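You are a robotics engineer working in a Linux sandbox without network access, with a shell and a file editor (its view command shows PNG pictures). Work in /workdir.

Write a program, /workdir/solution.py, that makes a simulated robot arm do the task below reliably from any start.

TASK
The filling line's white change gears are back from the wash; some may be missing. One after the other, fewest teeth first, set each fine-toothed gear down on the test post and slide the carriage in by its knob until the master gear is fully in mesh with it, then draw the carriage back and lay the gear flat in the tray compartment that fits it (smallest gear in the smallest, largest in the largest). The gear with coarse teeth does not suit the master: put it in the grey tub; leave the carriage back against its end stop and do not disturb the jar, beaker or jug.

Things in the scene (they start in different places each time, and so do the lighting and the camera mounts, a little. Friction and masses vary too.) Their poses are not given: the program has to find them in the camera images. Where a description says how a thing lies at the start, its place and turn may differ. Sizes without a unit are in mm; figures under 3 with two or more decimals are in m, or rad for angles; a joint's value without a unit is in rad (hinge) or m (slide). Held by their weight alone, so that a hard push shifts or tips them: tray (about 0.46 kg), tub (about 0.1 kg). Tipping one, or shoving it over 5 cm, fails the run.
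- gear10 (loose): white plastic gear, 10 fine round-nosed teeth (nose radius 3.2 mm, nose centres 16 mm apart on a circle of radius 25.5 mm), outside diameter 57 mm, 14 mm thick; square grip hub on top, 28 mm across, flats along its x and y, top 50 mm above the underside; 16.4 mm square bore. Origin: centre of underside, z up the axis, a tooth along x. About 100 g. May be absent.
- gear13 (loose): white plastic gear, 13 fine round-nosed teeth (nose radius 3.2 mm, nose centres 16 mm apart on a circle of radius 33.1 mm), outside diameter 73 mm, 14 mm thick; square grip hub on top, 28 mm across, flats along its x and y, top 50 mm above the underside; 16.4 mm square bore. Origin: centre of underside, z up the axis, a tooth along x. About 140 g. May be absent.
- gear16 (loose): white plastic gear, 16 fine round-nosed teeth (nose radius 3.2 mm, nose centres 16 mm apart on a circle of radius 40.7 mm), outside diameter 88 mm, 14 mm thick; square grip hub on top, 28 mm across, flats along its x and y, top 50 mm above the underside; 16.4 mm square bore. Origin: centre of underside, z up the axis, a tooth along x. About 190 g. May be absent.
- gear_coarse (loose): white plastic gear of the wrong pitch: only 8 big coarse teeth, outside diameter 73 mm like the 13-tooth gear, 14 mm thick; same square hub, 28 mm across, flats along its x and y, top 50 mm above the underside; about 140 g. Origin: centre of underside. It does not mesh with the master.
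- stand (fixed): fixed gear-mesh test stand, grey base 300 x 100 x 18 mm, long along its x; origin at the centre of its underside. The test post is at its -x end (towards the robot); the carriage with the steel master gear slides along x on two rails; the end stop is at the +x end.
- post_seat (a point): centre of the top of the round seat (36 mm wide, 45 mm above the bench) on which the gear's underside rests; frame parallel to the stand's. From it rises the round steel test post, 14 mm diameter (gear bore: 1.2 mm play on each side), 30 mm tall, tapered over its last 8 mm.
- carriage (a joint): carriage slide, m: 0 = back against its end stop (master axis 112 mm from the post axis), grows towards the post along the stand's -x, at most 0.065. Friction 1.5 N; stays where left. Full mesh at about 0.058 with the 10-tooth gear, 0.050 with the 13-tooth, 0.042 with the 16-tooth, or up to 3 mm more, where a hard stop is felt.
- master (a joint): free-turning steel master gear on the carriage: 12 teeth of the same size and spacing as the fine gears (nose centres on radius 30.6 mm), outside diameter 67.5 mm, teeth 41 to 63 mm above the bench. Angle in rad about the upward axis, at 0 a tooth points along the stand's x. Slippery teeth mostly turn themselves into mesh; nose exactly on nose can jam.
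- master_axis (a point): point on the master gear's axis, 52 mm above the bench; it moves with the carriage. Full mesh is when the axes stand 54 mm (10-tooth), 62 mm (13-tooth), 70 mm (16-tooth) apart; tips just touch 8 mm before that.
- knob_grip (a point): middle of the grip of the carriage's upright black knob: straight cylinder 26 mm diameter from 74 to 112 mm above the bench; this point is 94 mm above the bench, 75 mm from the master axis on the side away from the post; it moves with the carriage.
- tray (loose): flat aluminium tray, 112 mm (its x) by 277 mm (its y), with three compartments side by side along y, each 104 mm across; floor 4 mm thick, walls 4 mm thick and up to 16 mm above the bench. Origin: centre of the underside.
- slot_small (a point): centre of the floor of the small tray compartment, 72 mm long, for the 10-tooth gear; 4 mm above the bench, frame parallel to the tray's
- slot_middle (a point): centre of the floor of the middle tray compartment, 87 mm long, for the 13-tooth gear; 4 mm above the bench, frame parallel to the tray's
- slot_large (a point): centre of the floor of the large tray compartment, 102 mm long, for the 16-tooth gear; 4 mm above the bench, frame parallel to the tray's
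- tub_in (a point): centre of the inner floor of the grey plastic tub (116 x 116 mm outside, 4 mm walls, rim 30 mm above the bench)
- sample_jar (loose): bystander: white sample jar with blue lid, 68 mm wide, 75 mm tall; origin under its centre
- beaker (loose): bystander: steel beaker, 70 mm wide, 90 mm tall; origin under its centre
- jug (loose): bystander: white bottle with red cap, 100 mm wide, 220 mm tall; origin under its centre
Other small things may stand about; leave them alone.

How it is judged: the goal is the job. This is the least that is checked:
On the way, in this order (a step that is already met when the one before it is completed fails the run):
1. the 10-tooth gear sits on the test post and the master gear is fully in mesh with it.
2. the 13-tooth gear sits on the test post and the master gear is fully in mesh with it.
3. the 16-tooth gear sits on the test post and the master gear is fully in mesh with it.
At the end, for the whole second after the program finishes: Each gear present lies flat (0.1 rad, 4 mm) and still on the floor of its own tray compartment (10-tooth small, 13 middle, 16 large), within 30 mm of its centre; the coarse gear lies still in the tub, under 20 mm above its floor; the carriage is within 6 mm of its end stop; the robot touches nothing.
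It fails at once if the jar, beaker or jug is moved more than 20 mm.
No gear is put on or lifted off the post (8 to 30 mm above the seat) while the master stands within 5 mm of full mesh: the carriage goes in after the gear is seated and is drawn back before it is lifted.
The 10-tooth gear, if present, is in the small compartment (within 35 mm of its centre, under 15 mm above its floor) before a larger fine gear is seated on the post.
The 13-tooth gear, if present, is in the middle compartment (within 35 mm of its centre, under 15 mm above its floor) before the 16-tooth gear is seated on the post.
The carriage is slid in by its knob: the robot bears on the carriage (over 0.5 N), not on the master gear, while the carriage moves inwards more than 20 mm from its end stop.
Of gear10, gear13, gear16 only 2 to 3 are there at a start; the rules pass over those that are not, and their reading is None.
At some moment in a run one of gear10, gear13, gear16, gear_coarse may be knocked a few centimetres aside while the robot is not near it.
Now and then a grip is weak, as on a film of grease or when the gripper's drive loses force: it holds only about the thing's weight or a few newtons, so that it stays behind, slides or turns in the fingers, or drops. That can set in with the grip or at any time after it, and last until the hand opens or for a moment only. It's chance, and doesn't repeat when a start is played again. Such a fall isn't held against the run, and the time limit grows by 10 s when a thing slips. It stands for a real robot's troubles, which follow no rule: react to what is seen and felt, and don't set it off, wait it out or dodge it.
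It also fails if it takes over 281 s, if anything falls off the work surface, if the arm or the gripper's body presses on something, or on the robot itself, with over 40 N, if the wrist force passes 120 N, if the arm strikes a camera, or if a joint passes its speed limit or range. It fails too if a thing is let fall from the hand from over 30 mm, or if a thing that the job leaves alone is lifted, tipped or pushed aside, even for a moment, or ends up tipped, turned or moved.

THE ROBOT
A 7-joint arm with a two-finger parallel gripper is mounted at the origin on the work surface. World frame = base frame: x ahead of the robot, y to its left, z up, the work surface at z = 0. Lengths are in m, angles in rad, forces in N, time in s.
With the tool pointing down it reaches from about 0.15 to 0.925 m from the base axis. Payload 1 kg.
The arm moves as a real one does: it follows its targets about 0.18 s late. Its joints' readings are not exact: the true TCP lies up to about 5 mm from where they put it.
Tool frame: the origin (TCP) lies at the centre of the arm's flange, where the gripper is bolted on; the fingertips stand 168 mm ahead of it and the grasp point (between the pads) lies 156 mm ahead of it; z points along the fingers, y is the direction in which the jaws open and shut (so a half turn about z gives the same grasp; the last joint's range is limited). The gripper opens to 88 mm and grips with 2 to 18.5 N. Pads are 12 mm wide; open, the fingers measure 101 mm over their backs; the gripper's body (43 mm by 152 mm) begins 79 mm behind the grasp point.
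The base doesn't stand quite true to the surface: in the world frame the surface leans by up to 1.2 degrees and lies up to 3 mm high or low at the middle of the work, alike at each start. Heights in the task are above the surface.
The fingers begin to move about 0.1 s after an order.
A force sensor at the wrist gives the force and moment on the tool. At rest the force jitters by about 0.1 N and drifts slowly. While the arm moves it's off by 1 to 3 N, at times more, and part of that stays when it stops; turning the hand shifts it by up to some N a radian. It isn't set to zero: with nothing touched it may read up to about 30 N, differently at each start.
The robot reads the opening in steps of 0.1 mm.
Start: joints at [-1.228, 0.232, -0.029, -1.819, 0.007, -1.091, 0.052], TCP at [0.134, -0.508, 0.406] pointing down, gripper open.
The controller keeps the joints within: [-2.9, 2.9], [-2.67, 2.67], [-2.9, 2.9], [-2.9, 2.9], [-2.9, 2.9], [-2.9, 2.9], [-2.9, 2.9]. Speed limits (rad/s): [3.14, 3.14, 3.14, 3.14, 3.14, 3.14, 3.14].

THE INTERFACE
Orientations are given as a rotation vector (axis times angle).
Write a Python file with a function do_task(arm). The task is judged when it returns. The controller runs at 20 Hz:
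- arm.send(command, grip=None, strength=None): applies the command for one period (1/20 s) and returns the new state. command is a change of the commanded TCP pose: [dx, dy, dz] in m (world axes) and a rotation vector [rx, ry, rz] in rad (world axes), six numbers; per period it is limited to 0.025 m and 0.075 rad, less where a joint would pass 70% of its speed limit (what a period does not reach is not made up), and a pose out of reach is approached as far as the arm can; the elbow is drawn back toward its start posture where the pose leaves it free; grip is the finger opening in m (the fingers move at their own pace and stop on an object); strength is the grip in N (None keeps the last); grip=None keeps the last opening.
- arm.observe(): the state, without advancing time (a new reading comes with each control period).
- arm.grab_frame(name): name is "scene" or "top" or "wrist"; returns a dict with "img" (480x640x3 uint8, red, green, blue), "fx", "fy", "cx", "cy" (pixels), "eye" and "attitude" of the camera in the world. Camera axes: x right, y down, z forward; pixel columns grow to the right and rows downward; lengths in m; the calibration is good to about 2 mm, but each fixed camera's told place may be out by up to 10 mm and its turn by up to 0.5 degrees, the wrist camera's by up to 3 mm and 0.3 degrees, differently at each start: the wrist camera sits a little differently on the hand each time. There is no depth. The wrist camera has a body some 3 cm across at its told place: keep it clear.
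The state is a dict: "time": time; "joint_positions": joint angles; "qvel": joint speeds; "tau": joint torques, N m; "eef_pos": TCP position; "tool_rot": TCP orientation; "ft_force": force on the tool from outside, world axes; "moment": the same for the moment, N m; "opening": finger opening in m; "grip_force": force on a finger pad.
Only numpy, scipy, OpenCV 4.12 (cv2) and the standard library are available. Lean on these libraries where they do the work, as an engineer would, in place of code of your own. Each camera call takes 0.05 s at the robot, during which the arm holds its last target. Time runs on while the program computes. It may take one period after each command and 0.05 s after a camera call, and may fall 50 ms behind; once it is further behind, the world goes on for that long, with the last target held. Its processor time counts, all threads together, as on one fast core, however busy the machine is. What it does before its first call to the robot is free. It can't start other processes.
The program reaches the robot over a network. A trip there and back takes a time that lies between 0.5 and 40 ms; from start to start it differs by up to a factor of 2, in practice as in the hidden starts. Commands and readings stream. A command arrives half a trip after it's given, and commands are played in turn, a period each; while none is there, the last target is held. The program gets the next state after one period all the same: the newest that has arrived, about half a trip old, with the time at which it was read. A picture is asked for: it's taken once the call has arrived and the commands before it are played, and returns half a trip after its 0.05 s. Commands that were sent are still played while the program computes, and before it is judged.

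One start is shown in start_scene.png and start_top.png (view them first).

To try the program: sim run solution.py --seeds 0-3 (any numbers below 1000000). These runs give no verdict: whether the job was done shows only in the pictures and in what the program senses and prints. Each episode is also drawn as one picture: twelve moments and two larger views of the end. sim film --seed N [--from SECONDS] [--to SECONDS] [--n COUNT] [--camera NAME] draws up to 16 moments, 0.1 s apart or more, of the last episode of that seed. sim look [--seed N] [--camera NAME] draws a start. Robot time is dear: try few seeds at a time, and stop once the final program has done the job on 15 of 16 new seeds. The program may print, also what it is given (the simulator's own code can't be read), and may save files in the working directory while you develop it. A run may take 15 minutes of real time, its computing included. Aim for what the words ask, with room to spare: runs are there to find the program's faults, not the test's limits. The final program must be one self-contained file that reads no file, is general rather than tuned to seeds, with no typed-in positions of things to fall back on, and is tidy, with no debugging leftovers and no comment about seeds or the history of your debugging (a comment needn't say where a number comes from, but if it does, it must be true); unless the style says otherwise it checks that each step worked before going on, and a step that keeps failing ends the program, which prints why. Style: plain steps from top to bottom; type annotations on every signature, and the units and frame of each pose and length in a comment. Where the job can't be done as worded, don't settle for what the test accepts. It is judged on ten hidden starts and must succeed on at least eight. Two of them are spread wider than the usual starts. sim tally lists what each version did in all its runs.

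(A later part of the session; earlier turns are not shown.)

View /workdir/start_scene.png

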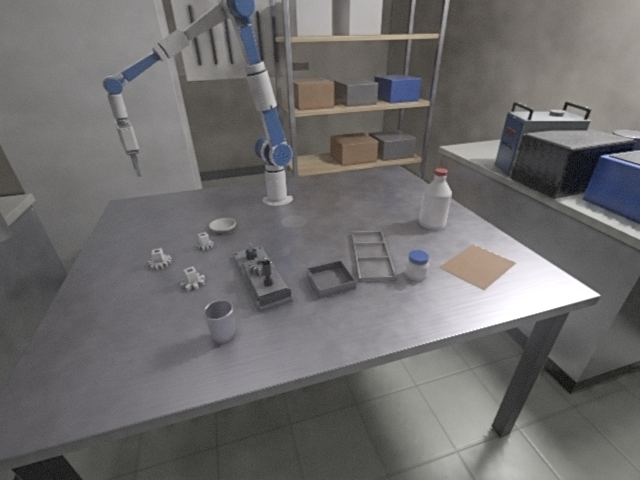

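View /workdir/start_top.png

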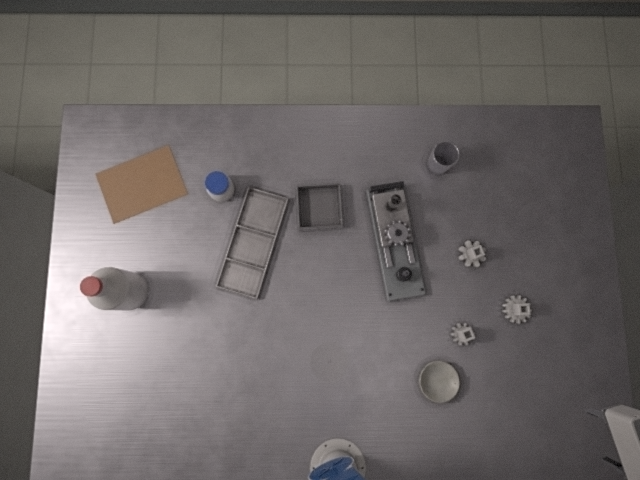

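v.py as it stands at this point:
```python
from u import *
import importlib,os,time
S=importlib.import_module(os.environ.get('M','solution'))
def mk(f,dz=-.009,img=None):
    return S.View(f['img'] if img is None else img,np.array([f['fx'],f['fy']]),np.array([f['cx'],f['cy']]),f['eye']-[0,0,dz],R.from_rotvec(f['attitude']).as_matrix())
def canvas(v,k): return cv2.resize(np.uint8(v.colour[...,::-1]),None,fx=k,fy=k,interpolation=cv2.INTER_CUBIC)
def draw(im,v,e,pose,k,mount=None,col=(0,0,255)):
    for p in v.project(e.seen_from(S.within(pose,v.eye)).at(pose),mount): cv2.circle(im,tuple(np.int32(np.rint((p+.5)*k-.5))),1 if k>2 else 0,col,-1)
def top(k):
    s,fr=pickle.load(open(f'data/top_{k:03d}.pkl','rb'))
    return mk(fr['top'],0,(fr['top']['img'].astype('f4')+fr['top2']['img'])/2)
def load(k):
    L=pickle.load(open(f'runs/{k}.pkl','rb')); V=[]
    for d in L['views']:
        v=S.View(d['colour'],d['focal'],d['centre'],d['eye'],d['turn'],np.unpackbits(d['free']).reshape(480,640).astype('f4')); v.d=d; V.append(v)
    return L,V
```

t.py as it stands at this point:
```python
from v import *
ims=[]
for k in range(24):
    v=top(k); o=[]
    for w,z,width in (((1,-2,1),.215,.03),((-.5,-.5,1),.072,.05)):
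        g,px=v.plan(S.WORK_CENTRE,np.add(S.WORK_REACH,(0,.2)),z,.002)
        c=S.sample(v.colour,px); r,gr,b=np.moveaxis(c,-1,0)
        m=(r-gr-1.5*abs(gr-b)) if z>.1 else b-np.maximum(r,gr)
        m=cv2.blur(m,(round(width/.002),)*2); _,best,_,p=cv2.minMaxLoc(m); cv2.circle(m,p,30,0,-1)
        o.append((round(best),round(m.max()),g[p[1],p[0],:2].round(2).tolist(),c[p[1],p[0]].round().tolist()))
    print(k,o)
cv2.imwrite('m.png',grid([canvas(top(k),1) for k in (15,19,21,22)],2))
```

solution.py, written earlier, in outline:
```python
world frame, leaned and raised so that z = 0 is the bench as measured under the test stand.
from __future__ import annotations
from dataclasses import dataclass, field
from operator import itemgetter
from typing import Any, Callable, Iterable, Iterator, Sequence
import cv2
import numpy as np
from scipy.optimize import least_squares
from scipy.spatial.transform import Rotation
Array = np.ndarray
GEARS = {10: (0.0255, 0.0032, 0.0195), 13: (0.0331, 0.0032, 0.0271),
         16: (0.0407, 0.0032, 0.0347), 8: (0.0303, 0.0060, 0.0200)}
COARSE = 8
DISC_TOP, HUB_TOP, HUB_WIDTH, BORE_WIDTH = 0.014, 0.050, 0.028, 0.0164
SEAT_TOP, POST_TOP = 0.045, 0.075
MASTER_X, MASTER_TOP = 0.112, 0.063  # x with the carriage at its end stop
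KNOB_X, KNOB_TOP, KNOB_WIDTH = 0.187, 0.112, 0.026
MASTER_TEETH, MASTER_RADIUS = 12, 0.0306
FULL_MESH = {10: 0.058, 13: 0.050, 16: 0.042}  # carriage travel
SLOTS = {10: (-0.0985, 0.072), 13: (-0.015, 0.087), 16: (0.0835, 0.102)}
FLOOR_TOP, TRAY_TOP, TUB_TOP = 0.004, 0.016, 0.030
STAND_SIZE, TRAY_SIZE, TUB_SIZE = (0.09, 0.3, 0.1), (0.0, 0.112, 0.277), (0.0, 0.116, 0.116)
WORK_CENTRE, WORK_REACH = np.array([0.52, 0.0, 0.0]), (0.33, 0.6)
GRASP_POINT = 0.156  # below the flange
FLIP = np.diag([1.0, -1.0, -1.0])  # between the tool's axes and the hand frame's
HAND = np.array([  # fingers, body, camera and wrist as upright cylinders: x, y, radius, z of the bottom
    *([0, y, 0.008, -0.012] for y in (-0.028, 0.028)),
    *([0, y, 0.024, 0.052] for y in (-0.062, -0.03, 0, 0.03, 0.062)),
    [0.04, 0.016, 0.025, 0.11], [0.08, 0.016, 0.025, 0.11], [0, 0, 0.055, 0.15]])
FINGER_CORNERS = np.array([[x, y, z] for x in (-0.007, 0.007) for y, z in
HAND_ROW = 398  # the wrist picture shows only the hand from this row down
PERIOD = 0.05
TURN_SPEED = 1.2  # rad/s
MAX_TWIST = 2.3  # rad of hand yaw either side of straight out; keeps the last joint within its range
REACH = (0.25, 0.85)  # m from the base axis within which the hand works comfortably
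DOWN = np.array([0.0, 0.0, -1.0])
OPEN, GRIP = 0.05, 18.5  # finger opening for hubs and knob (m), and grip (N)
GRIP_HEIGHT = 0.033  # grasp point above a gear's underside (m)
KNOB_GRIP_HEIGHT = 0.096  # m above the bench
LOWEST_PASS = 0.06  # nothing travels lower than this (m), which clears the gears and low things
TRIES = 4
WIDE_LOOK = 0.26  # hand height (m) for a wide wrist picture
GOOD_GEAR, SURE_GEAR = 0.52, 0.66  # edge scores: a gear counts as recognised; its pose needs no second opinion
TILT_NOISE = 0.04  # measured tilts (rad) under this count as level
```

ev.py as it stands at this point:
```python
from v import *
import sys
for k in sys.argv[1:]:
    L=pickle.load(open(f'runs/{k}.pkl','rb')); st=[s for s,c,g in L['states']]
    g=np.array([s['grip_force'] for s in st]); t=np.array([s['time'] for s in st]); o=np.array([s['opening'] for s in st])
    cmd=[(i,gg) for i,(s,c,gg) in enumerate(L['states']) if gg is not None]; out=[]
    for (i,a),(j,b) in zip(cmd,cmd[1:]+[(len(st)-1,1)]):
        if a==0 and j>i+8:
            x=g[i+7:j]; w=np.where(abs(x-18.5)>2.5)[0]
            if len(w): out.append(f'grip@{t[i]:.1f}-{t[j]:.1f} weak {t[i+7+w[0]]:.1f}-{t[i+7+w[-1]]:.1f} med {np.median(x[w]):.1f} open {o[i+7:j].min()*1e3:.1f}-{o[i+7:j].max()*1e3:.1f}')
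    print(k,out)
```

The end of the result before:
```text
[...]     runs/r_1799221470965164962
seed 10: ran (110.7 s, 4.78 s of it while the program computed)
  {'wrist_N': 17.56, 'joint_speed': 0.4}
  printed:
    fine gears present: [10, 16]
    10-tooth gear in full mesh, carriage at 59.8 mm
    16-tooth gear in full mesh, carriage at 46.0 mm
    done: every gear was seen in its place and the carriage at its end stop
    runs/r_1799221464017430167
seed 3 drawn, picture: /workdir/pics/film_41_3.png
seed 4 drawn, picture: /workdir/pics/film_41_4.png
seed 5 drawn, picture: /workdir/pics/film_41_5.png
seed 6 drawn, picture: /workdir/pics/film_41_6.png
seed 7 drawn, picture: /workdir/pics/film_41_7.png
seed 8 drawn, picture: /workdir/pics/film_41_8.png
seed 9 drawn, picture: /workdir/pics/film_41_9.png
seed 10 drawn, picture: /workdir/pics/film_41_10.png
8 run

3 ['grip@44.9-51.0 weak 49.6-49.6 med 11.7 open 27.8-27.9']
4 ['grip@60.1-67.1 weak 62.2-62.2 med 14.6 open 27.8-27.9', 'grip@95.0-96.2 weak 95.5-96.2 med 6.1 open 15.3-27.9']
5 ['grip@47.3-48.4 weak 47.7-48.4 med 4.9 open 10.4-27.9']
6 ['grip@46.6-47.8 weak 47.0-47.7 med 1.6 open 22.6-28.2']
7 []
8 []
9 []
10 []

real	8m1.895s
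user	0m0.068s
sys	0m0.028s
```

```bash
cd /workdir; sed -n '2,200p' runs/6.txt | cut -c1-170 | head -70; cat > t.py <<'E'
from v import *
for k in range(3,11):
    L=pickle.load(open(f'runs/{k}.pkl','rb')); st=[s for s,c,g in L['states']]
    F=np.array([s['ft_force'] for s in st]); F-=np.median(F,0); n=np.linalg.norm(F,axis=1); t=np.array([s['time'] for s in st])
    q=np.array([s['joint_positions'] for s in st])
    print(k,[(round(t[i],1),F[i].round().tolist()) for i in range(10,len(n)-10) if n[i]==n[i-10:i+10].max() and n[i]>15],np.abs(q).max(0))
E
python3 t.py
```

View /workdir/pics/film_41_9.png

```text
   4.7-   4.7 follow_stand [] v1 [ 0.4618 -0.0819 -0.0058  0.0109  0.0112 -0.0465  0.0176]
   4.7-   4.7 fit_stand [] v1 [ 0.4618 -0.0819 -0.0058  0.0109  0.0112 -0.0465  0.0176]
   7.3-   7.3 follow_stand [] v2 [ 0.4612 -0.0818 -0.0076  0.0177  0.0112 -0.0412  0.0168]
   7.3-   7.3 fit_stand [] v2 [ 0.4612 -0.0818 -0.0076  0.0177  0.0112 -0.0412  0.0168]
   9.6-   9.6 follow_stand [] v3 [ 0.4634 -0.0811 -0.0044  0.0117 -0.0026 -0.0457  0.0173]
   9.6-   9.6 fit_stand [] v3 [ 0.4634 -0.0811 -0.0044  0.0117 -0.0026 -0.0457  0.0173]
   9.6-   9.6 fit_mount [] v3 [array([ 0.4623, -0.0814, -0.0054,  0.0144,  0.0111, -0.0462,  0.0177]), array([-0.0004,  0.0003,  0.0001,  0.0001,  0.0004, -0.    ])]
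   9.6-   9.6 master_yaw [] v4 0.2792526803190927
   9.6-  11.8 measure_vessel ['tray'] v5 [ 0.5127  0.2454 -0.0032 -0.     -0.0009  4.2463]
  11.8-  13.5 measure_vessel ['tub'] v6 [ 0.6793  0.0887 -0.0005 -0.      0.0001  0.14  ]
  16.0-  16.0 fit_gear [16] v7 [array([ 0.6022, -0.2665,  0.003 , -0.0029, -0.0069,  1.3025]), 0.7439675082215774]
  17.7-  17.7 fit_gear [8] v8 [array([ 0.4229, -0.2145,  0.0002,  0.0017, -0.0062,  1.062 ]), 0.708841876759355]
  19.5-  19.5 fit_gear [13] v9 [array([ 0.5135, -0.4874,  0.0028, -0.0036, -0.0066,  5.8687]), 0.7001320967960187]
  21.1-  21.1 fit_gear [10] v10 [array([ 0.5006, -0.3288,  0.0006,  0.0011, -0.0084,  0.1872]), 0.7012854811744023]
  21.1-  21.1 fit_gear [16] v10 [array([ 0.6023, -0.2659,  0.0036, -0.0036, -0.0013,  1.3058]), 0.727626114030771]
  21.1-  21.1 fit_gear [13] v10 [array([ 0.5463, -0.3009,  0.0001, -0.0014, -0.0013,  3.9868]), 0.17788965773481374]
  13.5-  21.1 take_stock [] v10 None
  22.4-  22.4 fit_gear [10] v11 [array([ 0.501 , -0.3288,  0.0019,  0.002 , -0.0097,  0.1885]), 0.7342236813289635]
  22.4-  22.4 fit_gear [13] v11 [array([ 0.5473, -0.3038,  0.0005,  0.0009, -0.0075,  5.3031]), 0.15011407908001573]
  21.1-  22.4 find_gear [10] v11 [ 0.501  -0.3288  0.0019  0.002  -0.0097  0.1885]
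  23.6-  24.7   feel False [ 0.5011 -0.3289  0.0364  0.0007 -0.0012  0.1885]
  22.4-  25.2 grasp [] v11 [-0.0005  0.     -0.0339  0.      0.      0.    ]
  26.0-  26.4 check_hold [10] v12 [-0.001  -0.     -0.0334  0.0004 -0.0027 -0.0032]
  28.4-  28.4 check_hold [10] v13 [-0.0007 -0.0001 -0.0331 -0.0008 -0.009  -0.0042]
  29.1-  30.9   feel True [ 0.4633 -0.0819  0.0786 -0.0007 -0.0019 -0.1192]
  21.1-  32.3 seat_on_post [10] v14 None
  34.8-  34.8 follow_stand [] v15 [ 0.4627 -0.0817 -0.0002 -0.0003  0.0002 -0.0455  0.019 ]
  35.2-  36.4   feel False [ 0.6299 -0.0897  0.0976 -0.0017  0.001  -1.6169]
  32.3-  36.8 take_knob [] v15 None
  36.8-  38.9   feel True [ 0.5878 -0.0876  0.0957 -0.002  -0.0025 -1.6165]
  39.4-  39.4 follow_stand [] v16 [ 0.4622 -0.0811 -0.0001 -0.0002  0.0001 -0.0461  0.0619]
  32.3-  39.4 mesh [10] v16 None
  39.4-  39.4 take_knob [] v16 None
  39.4-  41.2   feel True [ 0.6485 -0.0905  0.0962 -0.0011  0.0064 -1.6174]
  42.6-  42.6 follow_stand [] v17 [ 0.463  -0.0815 -0.0002 -0.0003 -0.0002 -0.0454  0.0016]
  42.6-  42.6 master_yaw [] v17 0.4014257279586958
  39.4-  42.6 draw_back [] v17 None
  44.2-  44.2 fit_gear [10] v18 [array([ 0.4609, -0.0799,  0.0449, -0.0059, -0.0105,  2.8104]), 0.7048964179759004]
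  42.6-  44.2 find_gear [10] v18 [ 0.4609 -0.0799  0.0449 -0.0059 -0.0105  2.8104]
  45.5-  46.5   feel False [ 0.4606 -0.0803  0.0795 -0.0016  0.0015 -1.9019]
  44.2-  47.0 grasp [] v18 [-0.0005  0.     -0.0338  0.      0.     -1.5708]
  42.6-  47.7 lay_down !! the gear slipped out of the fingers
  48.9-  52.1 measure_vessel ['tray'] v19 [ 0.5145  0.249  -0.0025 -0.0006 -0.0012  4.247 ]
  52.1-  54.4 measure_vessel ['tub'] v20 [ 0.6791  0.0887 -0.0011 -0.0001 -0.0001  0.1389]
  56.5-  56.5 fit_gear [10] v21 [array([ 0.4613, -0.0801,  0.0455, -0.0027, -0.005 ,  2.8184]), 0.7192674240730313]
  54.4-  56.5 find_gear [10] v21 [ 0.4613 -0.0801  0.0455 -0.0027 -0.005   2.8184]
  57.8-  58.9   feel False [ 0.4614 -0.0803  0.08   -0.0003 -0.001  -0.3232]
  56.5-  59.3 grasp [] v21 [-0.0005  0.     -0.0337  0.      0.      3.1416]
  60.1-  60.5 check_hold [10] v22 [-0.0005 -0.0001 -0.0335  0.0006 -0.0086  3.1386]
  63.0-  63.0 check_hold [10] v23 [-0.0007 -0.0003 -0.0341 -0.0001 -0.0113 -3.1415]
  63.7-  64.9   feel True [ 0.4277  0.293   0.0345 -0.0007 -0.0021 -0.3459]
  54.4-  66.3 lay_down [10] v24 None
  69.7-  69.7 fit_gear [13] v25 [array([ 0.5135, -0.4872,  0.0036, -0.0016, -0.0114,  4.4196]), 0.7572338618628731]
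  66.3-  69.7 find_gear [13] v25 [ 0.5135 -0.4872  0.0036 -0.0016 -0.0114  4.4196]
  70.8-  71.9   feel False [ 0.5137 -0.4874  0.038  -0.0001 -0.0012 -0.2927]
  69.7-  72.4 grasp [] v25 [-0.0004  0.     -0.0337  0.      0.     -1.5708]
  73.2-  73.5 check_hold [13] v26 [-0.0006  0.     -0.0333  0.0017 -0.0049 -1.5729]
  76.1-  76.1 check_hold [13] v27 [-0.0004  0.0001 -0.033   0.0014 -0.0067 -1.5732]
  76.8-  78.5   feel True [ 0.4631 -0.0818  0.079  -0.0004 -0.0023 -0.0946]
  66.3-  79.9 seat_on_post [13] v28 None
  82.5-  82.5 follow_stand [] v29 [ 0.4631 -0.0817 -0.0002 -0.0003 -0.0002 -0.0453  0.0017]
  82.5-  83.8   feel False [ 0.6472 -0.0905  0.0975 -0.0017  0.001  -1.6169]
  79.9-  84.2 take_knob [] v29 None
  84.2-  86.6   feel True [ 0.5949 -0.0879  0.0955 -0.0021 -0.003  -1.6164]
  87.1-  87.1 follow_stand [] v30 [ 0.4626 -0.0811 -0.0001 -0.0002  0.0001 -0.0461  0.0553]
  79.9-  87.1 mesh [13] v30 None
  87.1-  87.1 take_knob [] v30 None
  87.1-  88.8   feel True [ 0.6485 -0.0904  0.0959 -0.001   0.0073 -1.6174]
  90.2-  90.2 follow_stand [] v31 [ 0.4631 -0.0815 -0.0002 -0.0003 -0.0002 -0.0453  0.0017]
  90.2-  90.2 master_yaw [] v31 0.4537856055185257
3 [(np.float64(37.2), [10.0, -1.0, -14.0])] [1.2285 0.7501 0.3294 2.3015 0.2799 1.0931 2.2853]
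4 [(np.float64(52.4), [-3.0, -1.0, 15.0])] [1.2285 0.7304 0.3217 2.2957 0.1759 1.091  2.3388]
5 [(np.float64(75.9), [-4.0, 1.0, 16.0]), (np.float64(85.7), [-9.0, 2.0, 14.0]), (np.float64(119.5), [-8.0, 2.0, 13.0])] [1.2285 0.7852 0.2873 2.1787 0.1813 1.091  2.2124]
6 [(np.float64(31.0), [-5.0, 1.0, 14.0]), (np.float64(38.9), [10.0, -3.0, -29.0]), (np.float64(41.0), [-1.0, -0.0, -25.0]), (np.float64(86.6), [10.0, -3.0, -32.0]), (np.float64(88.3), [-1.0, -0.0, -25.0])] [1.2285 0.7759 0.3337 2.155  0.1681 1.091  2.359 ]
7 [(np.float64(72.5), [10.0, -2.0, -13.0])] [1.2285 0.7846 0.3415 2.2548 0.2061 1.091  2.1832]
8 [] [1.2285 0.788  0.3491 2.1417 0.2514 1.091  2.2654]
9 [(np.float64(73.1), [9.0, -2.0, -19.0])] [1.2285 0.7155 0.3362 2.2672 0.1698 1.0921 2.1991]
10 [(np.float64(39.0), [10.0, -1.0, -15.0])] [1.2285 0.7167 0.3626 2.3225 0.1933 1.091  2.3675]
```

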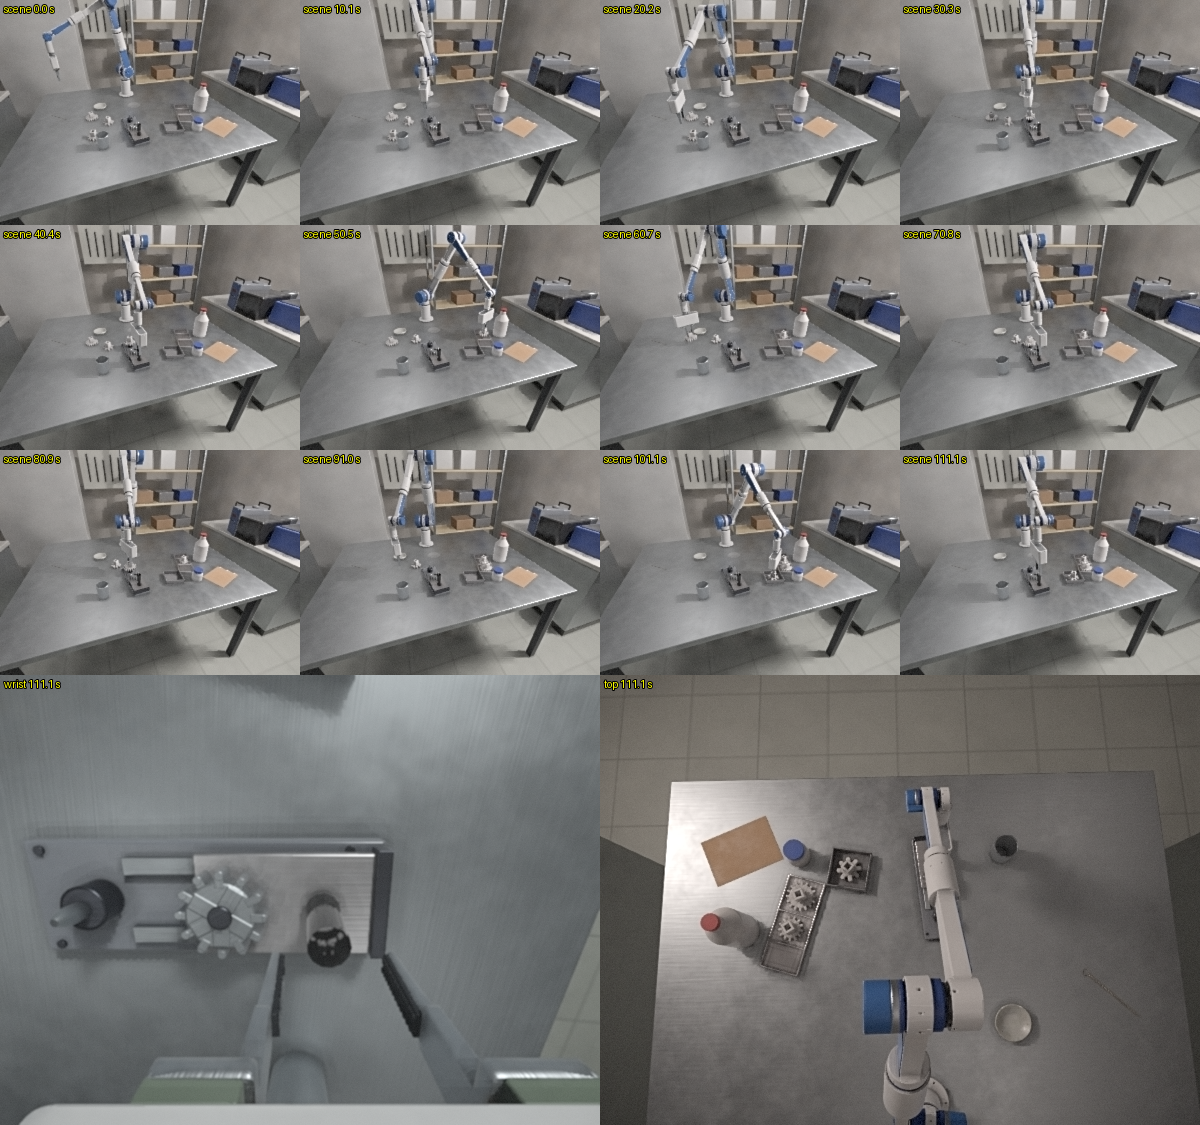

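```bash
cd /workdir; cat > t.py <<'E'
from v import *
L,V=load(6)
ims=[]
P=[[ 0.4618,-0.0819,-0.0058,0.0109,0.0112,-0.0465,0.0176],[ 0.4612,-0.0818,-0.0076,0.0177,0.0112,-0.0412,0.0168],[ 0.4634,-0.0811,-0.0044,0.0117,-0.0026,-0.0457,0.0173]]
for v,p in zip(V[1:4],P):
    p=np.array(p);im=canvas(v,3); draw(im,v,S.STAND_EDGES,p,3); c=v.project(S.on(p,[.09,0,.03]))*3
    x=cv2.getRectSubPix(im,(1500,560) if v is not V[2] else (560,1500),tuple(map(float,c))); ims.append(x if v is not V[2] else np.rot90(x))
x=[]
for v,p in ((V[5],[ 0.5127,0.2454,-0.0032,0,-0.0009,4.2463]),(V[19],[ 0.5145,0.249,-0.0025,-0.0006,-0.0012,4.247 ])):
    p=np.array(p);im=canvas(v,2.2); draw(im,v,S.TRAY_EDGES,p,2.2); x.append(cv2.getRectSubPix(im,(750,400),tuple(map(float,v.project(p[:3])*2.2)))); print(S.score(v,S.TRAY_EDGES,p))
cv2.imwrite('m.png',np.vstack(ims+[np.hstack(x)]))
for k in range(11): print(k,load(k)[1][5].d['bench'])
E
python3 t.py
```

View /workdir/m.png

```text
0.7830243747975046
0.7739981156096878
0 [ 0.      0.     -0.0061  0.0146 -0.0053  0.    ]
1 [ 0.     -0.     -0.0048  0.0063  0.0056  0.    ]
2 [ 0.      0.     -0.0069  0.0096 -0.0037  0.    ]
3 [ 0.     -0.     -0.0033  0.0169  0.0006  0.    ]
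4 [ 0.      0.     -0.0112  0.0149 -0.006   0.    ]
5 [ 0.      0.     -0.0103  0.0116 -0.0082  0.    ]
6 [ 0.     -0.      0.001   0.0144  0.0111  0.    ]
7 [-0.     -0.     -0.0058  0.0178 -0.0023  0.    ]
8 [ 0.      0.     -0.0061  0.0151 -0.0031  0.    ]
9 [ 0.     -0.      0.0013  0.0064  0.0111  0.    ]
10 [ 0.      0.     -0.0097  0.014  -0.0053  0.    ]
```

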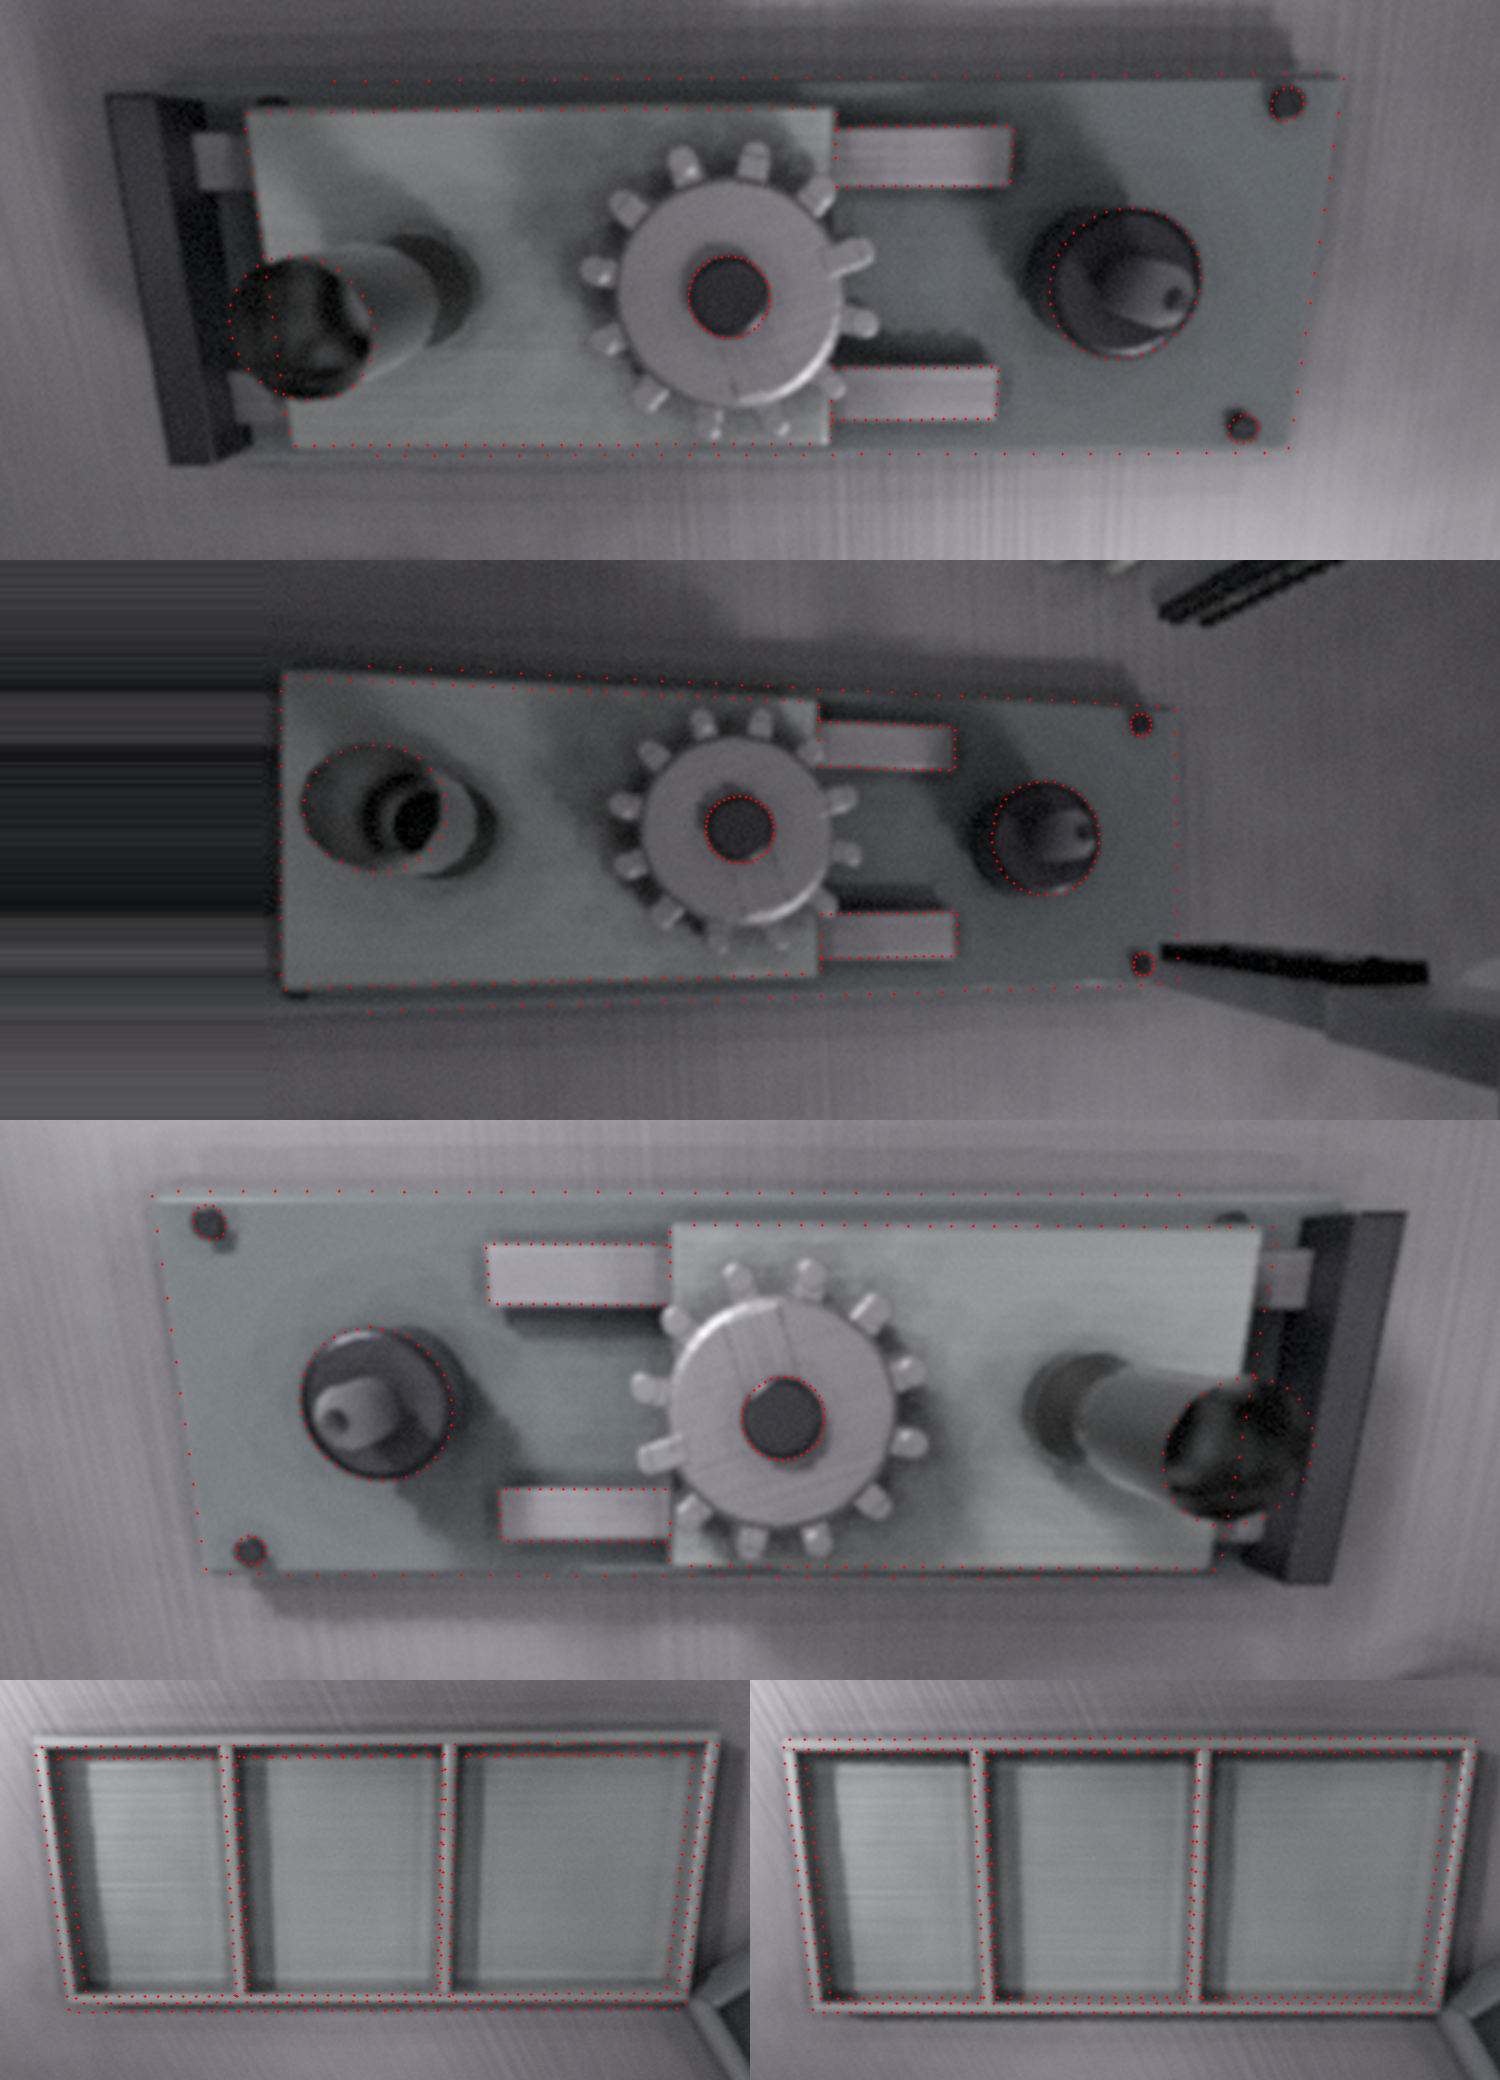

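```bash
cd /workdir; cat > cal.py <<'E'
from v import *
from scipy.optimize import least_squares
from solution import trace,ring
names='bx by bz seat_r pf pr py pz cap_r cap_z knob_r knob_z rx ry rw rz sx sy sr sz disc_r disc_z k1'.split()
m0=np.array([-.0595,.0495,.0175,.018,.087,.226,.041,.038,.009,.066,.013,.112,.025,.030,.007,.028,-.045,.042,.004,.020,.0246,.063,0])
def model(m):
    d=dict(zip(names,m)); n=dict(zip(names,m0)); out=[]
    def lin(a,b,z,cnt,**k): out.append(trace([a,b],z,np.linalg.norm(np.subtract(a,b))/cnt,**k))
    def cir(x,y,r,z,cnt,**k): out.append(trace(ring(x,y,r),z,2*np.pi*r/cnt,**k))
    g=lambda s:[d[x] for x in s.split()]
    bx,by,bz=g('bx by bz'); lin([.2,by],[bx,by],bz,30);lin([bx,by],[bx,-by],bz,12);lin([bx,-by],[.2,-by],bz,30)
    cir(0,0,d['seat_r'],.045,38,shade=-1)
    pf,pr,py,pz=g('pf pr py pz'); k=dict(shade=1,slides=1)
    lin([pf,.04],[pf,.028],pz,4,**k);lin([pf,-.028],[pf,-.04],pz,4,**k);lin([.09,-py],[.22,-py],pz,26,**k);lin([pr,-.038],[pr,.038],pz,16,**k);lin([.22,py],[.09,py],pz,26,**k)
    cir(.112,0,d['cap_r'],d['cap_z'],38,shade=-1,slides=1); cir(.187,0,d['knob_r'],d['knob_z'],28,shade=-1,slides=1)
    rx,ry,rw,rz=g('rx ry rw rz')
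    for s in (-1,1):
        y=s*ry; lin([.065,y+rw],[.027,y+rw],rz,14,shade=1);lin([rx,y+.006],[rx,y-.006],rz,6,shade=1);lin([.027,y-rw],[.065,y-rw],rz,14,shade=1)
        cir(d['sx'],s*d['sy'],d['sr'],d['sz'],12,shade=-1)
    cir(.112,0,d['disc_r'],d['disc_z'],40,shade=1,slides=1)
    return sum(out[1:],out[0])
D=[]
for k in range(11):
    L,V=load(k); vs=V[1:4]; st=[S.fit_stand(v,L['layout']['stand'][:6]) for v in vs]; p,mt=S.fit_mount(vs,st); D.append([vs,np.r_[p,mt]])
def prj(v,P,mt,k1):
    px=v.project(P,mt); u=(px-v.centre)/v.focal; return v.centre+v.focal*u*(1+k1*(u**2).sum(-1,keepdims=True))
def moved(v,mt):
    import copy; w=copy.copy(v); w.eye=v.eye+v.turn@mt[:3]; w.turn=v.turn@R.from_rotvec(mt[3:]).as_matrix(); return w
m=m0.copy()
for reach in (4,3,2,1.5,1.5):
    e=model(m); T=[[S.edge_targets(moved(v,x[7:]),e,x[:7],reach) for v in vs] for vs,x in D]
    def res(X):
        e=model(X[:len(m0)]); r=[(X[:len(m0)]-m0)/np.r_[[.002]*(len(m0)-1),1e-4 if os.environ.get('NOK') else .05]]
        for i,(vs,_) in enumerate(D):
            x=X[len(m0)+13*i:][:13]; P=e.at(x[:7]); r.append(x[7:]/([.0007]*3+[.001]*3))
            for v,(s,px,n,w) in zip(vs,T[i]): r.append(w*.7*np.arctan(((prj(v,P,x[7:],X[len(m0)-1])-px)*n).sum(1)/.7))
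        return np.concatenate(r)
    o=least_squares(res,np.r_[m,np.concatenate([x for _,x in D])],x_scale=.001,max_nfev=6); m=o.x[:len(m0)]
    for i in range(len(D)): D[i][1]=o.x[len(m0)+13*i:][:13]
    print(o.fun.std(),{n:round(float(x)*1e3,1) for n,x in zip(names,m)})
for _,x in D: print(x)
E
OMP_NUM_THREADS=2 python3 cal.py > c1.txt & NOK=1 OMP_NUM_THREADS=2 python3 cal.py > c2.txt; wait; tail -13 c1.txt; tail -13 c2.txt
```

```text
0.23609839081398498 {'bx': -59.6, 'by': 49.8, 'bz': 17.1, 'seat_r': 18.3, 'pf': 87.5, 'pr': 226.6, 'py': 41.7, 'pz': 36.7, 'cap_r': 9.1, 'cap_z': 66.4, 'knob_r': 12.5, 'knob_z': 112.5, 'rx': 25.0, 'ry': 30.0, 'rw': 7.2, 'rz': 25.9, 'sx': -45.0, 'sy': 42.0, 'sr': 4.4, 'sz': 20.6, 'disc_r': 25.3, 'disc_z': 58.4, 'k1': -2.3}
0.23375953569657557 {'bx': -59.5, 'by': 49.8, 'bz': 17.2, 'seat_r': 18.3, 'pf': 87.5, 'pr': 226.6, 'py': 41.7, 'pz': 36.8, 'cap_r': 9.1, 'cap_z': 66.5, 'knob_r': 12.5, 'knob_z': 112.6, 'rx': 25.0, 'ry': 30.0, 'rw': 7.2, 'rz': 26.0, 'sx': -45.0, 'sy': 42.0, 'sr': 4.4, 'sz': 20.5, 'disc_r': 25.4, 'disc_z': 58.1, 'k1': -2.3}
[ 0.4567 -0.1276 -0.0067  0.0131 -0.0006 -0.1743  0.008  -0.0002 -0.0008 -0.0002  0.0008  0.001   0.0003]
[ 0.5285 -0.0708 -0.0079  0.0107 -0.0038  0.162   0.0162  0.0021 -0.0005 -0.0001  0.0008  0.0013  0.0002]
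[ 0.454  -0.0154 -0.0068  0.0118  0.0005 -0.1513  0.0073 -0.0003 -0.0013 -0.0004  0.0009 -0.0008 -0.0003]
[ 0.478  -0.0354 -0.0054  0.0142  0.0029  0.0287  0.0171  0.0003  0.0007  0.0002  0.0001  0.0009  0.0003]
[ 0.4981  0.008  -0.009   0.0133  0.     -0.1499  0.0076  0.0005  0.0008  0.0003 -0.0002  0.0005  0.0001]
[ 0.4412 -0.0499 -0.0086  0.0128 -0.0043 -0.08    0.0063 -0.0005  0.0024  0.0007 -0.0009 -0.0005 -0.0001]
[ 0.4624 -0.0814 -0.0055  0.0128  0.0013 -0.0458  0.0172 -0.0004  0.0004  0.0001  0.0004  0.0002  0.    ]
[ 0.5143 -0.0869 -0.0068  0.0135  0.0042 -0.0976  0.0172  0.001   0.0003  0.0001  0.0007  0.0004  0.0001]
[ 0.5166 -0.0319 -0.0061  0.0103  0.0017  0.0845  0.0182  0.0008 -0.0001 -0.      0.0007 -0.0001 -0.0001]
[ 0.5016 -0.0626 -0.0063  0.0116 -0.0034  0.099   0.0018 -0.0009  0.0009  0.0003 -0.0007 -0.0004 -0.    ]
[ 0.5361 -0.0335 -0.0081  0.0138  0.0018 -0.0076  0.0115  0.0021 -0.0008 -0.0003  0.0008  0.0017  0.0003]
0.23675777491353878 {'bx': -59.5, 'by': 49.8, 'bz': 17.1, 'seat_r': 18.3, 'pf': 87.5, 'pr': 226.6, 'py': 41.7, 'pz': 36.7, 'cap_r': 9.1, 'cap_z': 66.4, 'knob_r': 12.5, 'knob_z': 112.5, 'rx': 25.0, 'ry': 30.0, 'rw': 7.2, 'rz': 25.8, 'sx': -44.9, 'sy': 42.0, 'sr': 4.4, 'sz': 20.6, 'disc_r': 25.3, 'disc_z': 58.5, 'k1': -0.0}
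0.23495511673252736 {'bx': -59.4, 'by': 49.8, 'bz': 17.2, 'seat_r': 18.3, 'pf': 87.5, 'pr': 226.6, 'py': 41.7, 'pz': 36.8, 'cap_r': 9.1, 'cap_z': 66.4, 'knob_r': 12.5, 'knob_z': 112.6, 'rx': 25.0, 'ry': 30.0, 'rw': 7.2, 'rz': 25.8, 'sx': -44.9, 'sy': 42.0, 'sr': 4.4, 'sz': 20.6, 'disc_r': 25.3, 'disc_z': 58.1, 'k1': -0.0}
[ 0.4566 -0.1276 -0.007   0.0129 -0.0015 -0.1743  0.0079 -0.0002 -0.0008 -0.0003  0.0009  0.001   0.0003]
[ 0.5285 -0.0708 -0.0081  0.0112 -0.0043  0.1622  0.0162  0.0021 -0.0005 -0.0001  0.0009  0.0013  0.0002]
[ 0.454  -0.0154 -0.007   0.0118  0.0001 -0.1515  0.0072 -0.0003 -0.0013 -0.0004  0.0009 -0.0008 -0.0003]
[ 0.4779 -0.0354 -0.0056  0.0143  0.0023  0.0288  0.017   0.0003  0.0006  0.0002  0.0001  0.0009  0.0003]
[ 0.4981  0.008  -0.0093  0.0135 -0.0002 -0.1498  0.0076  0.0005  0.0008  0.0002 -0.0001  0.0005  0.0001]
[ 0.4412 -0.0499 -0.0089  0.0127 -0.005  -0.0802  0.0062 -0.0005  0.0023  0.0007 -0.0008 -0.0005 -0.0001]
[ 0.4624 -0.0814 -0.0057  0.0125  0.0011 -0.0458  0.0172 -0.0004  0.0004  0.0001  0.0005  0.0002  0.    ]
[ 0.5143 -0.0869 -0.007   0.0133  0.0041 -0.0977  0.0172  0.001   0.0003  0.0001  0.0007  0.0005  0.0001]
[ 0.5166 -0.0319 -0.0063  0.0103  0.0016  0.0845  0.0182  0.0009 -0.0001 -0.      0.0008 -0.0001 -0.0001]
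[ 0.5016 -0.0626 -0.0066  0.0118 -0.0044  0.0989  0.0017 -0.0009  0.0009  0.0003 -0.0006 -0.0004 -0.    ]
[ 0.5361 -0.0335 -0.0083  0.0139  0.0014 -0.0076  0.0115  0.0021 -0.0009 -0.0003  0.0008  0.0017  0.0003]
```

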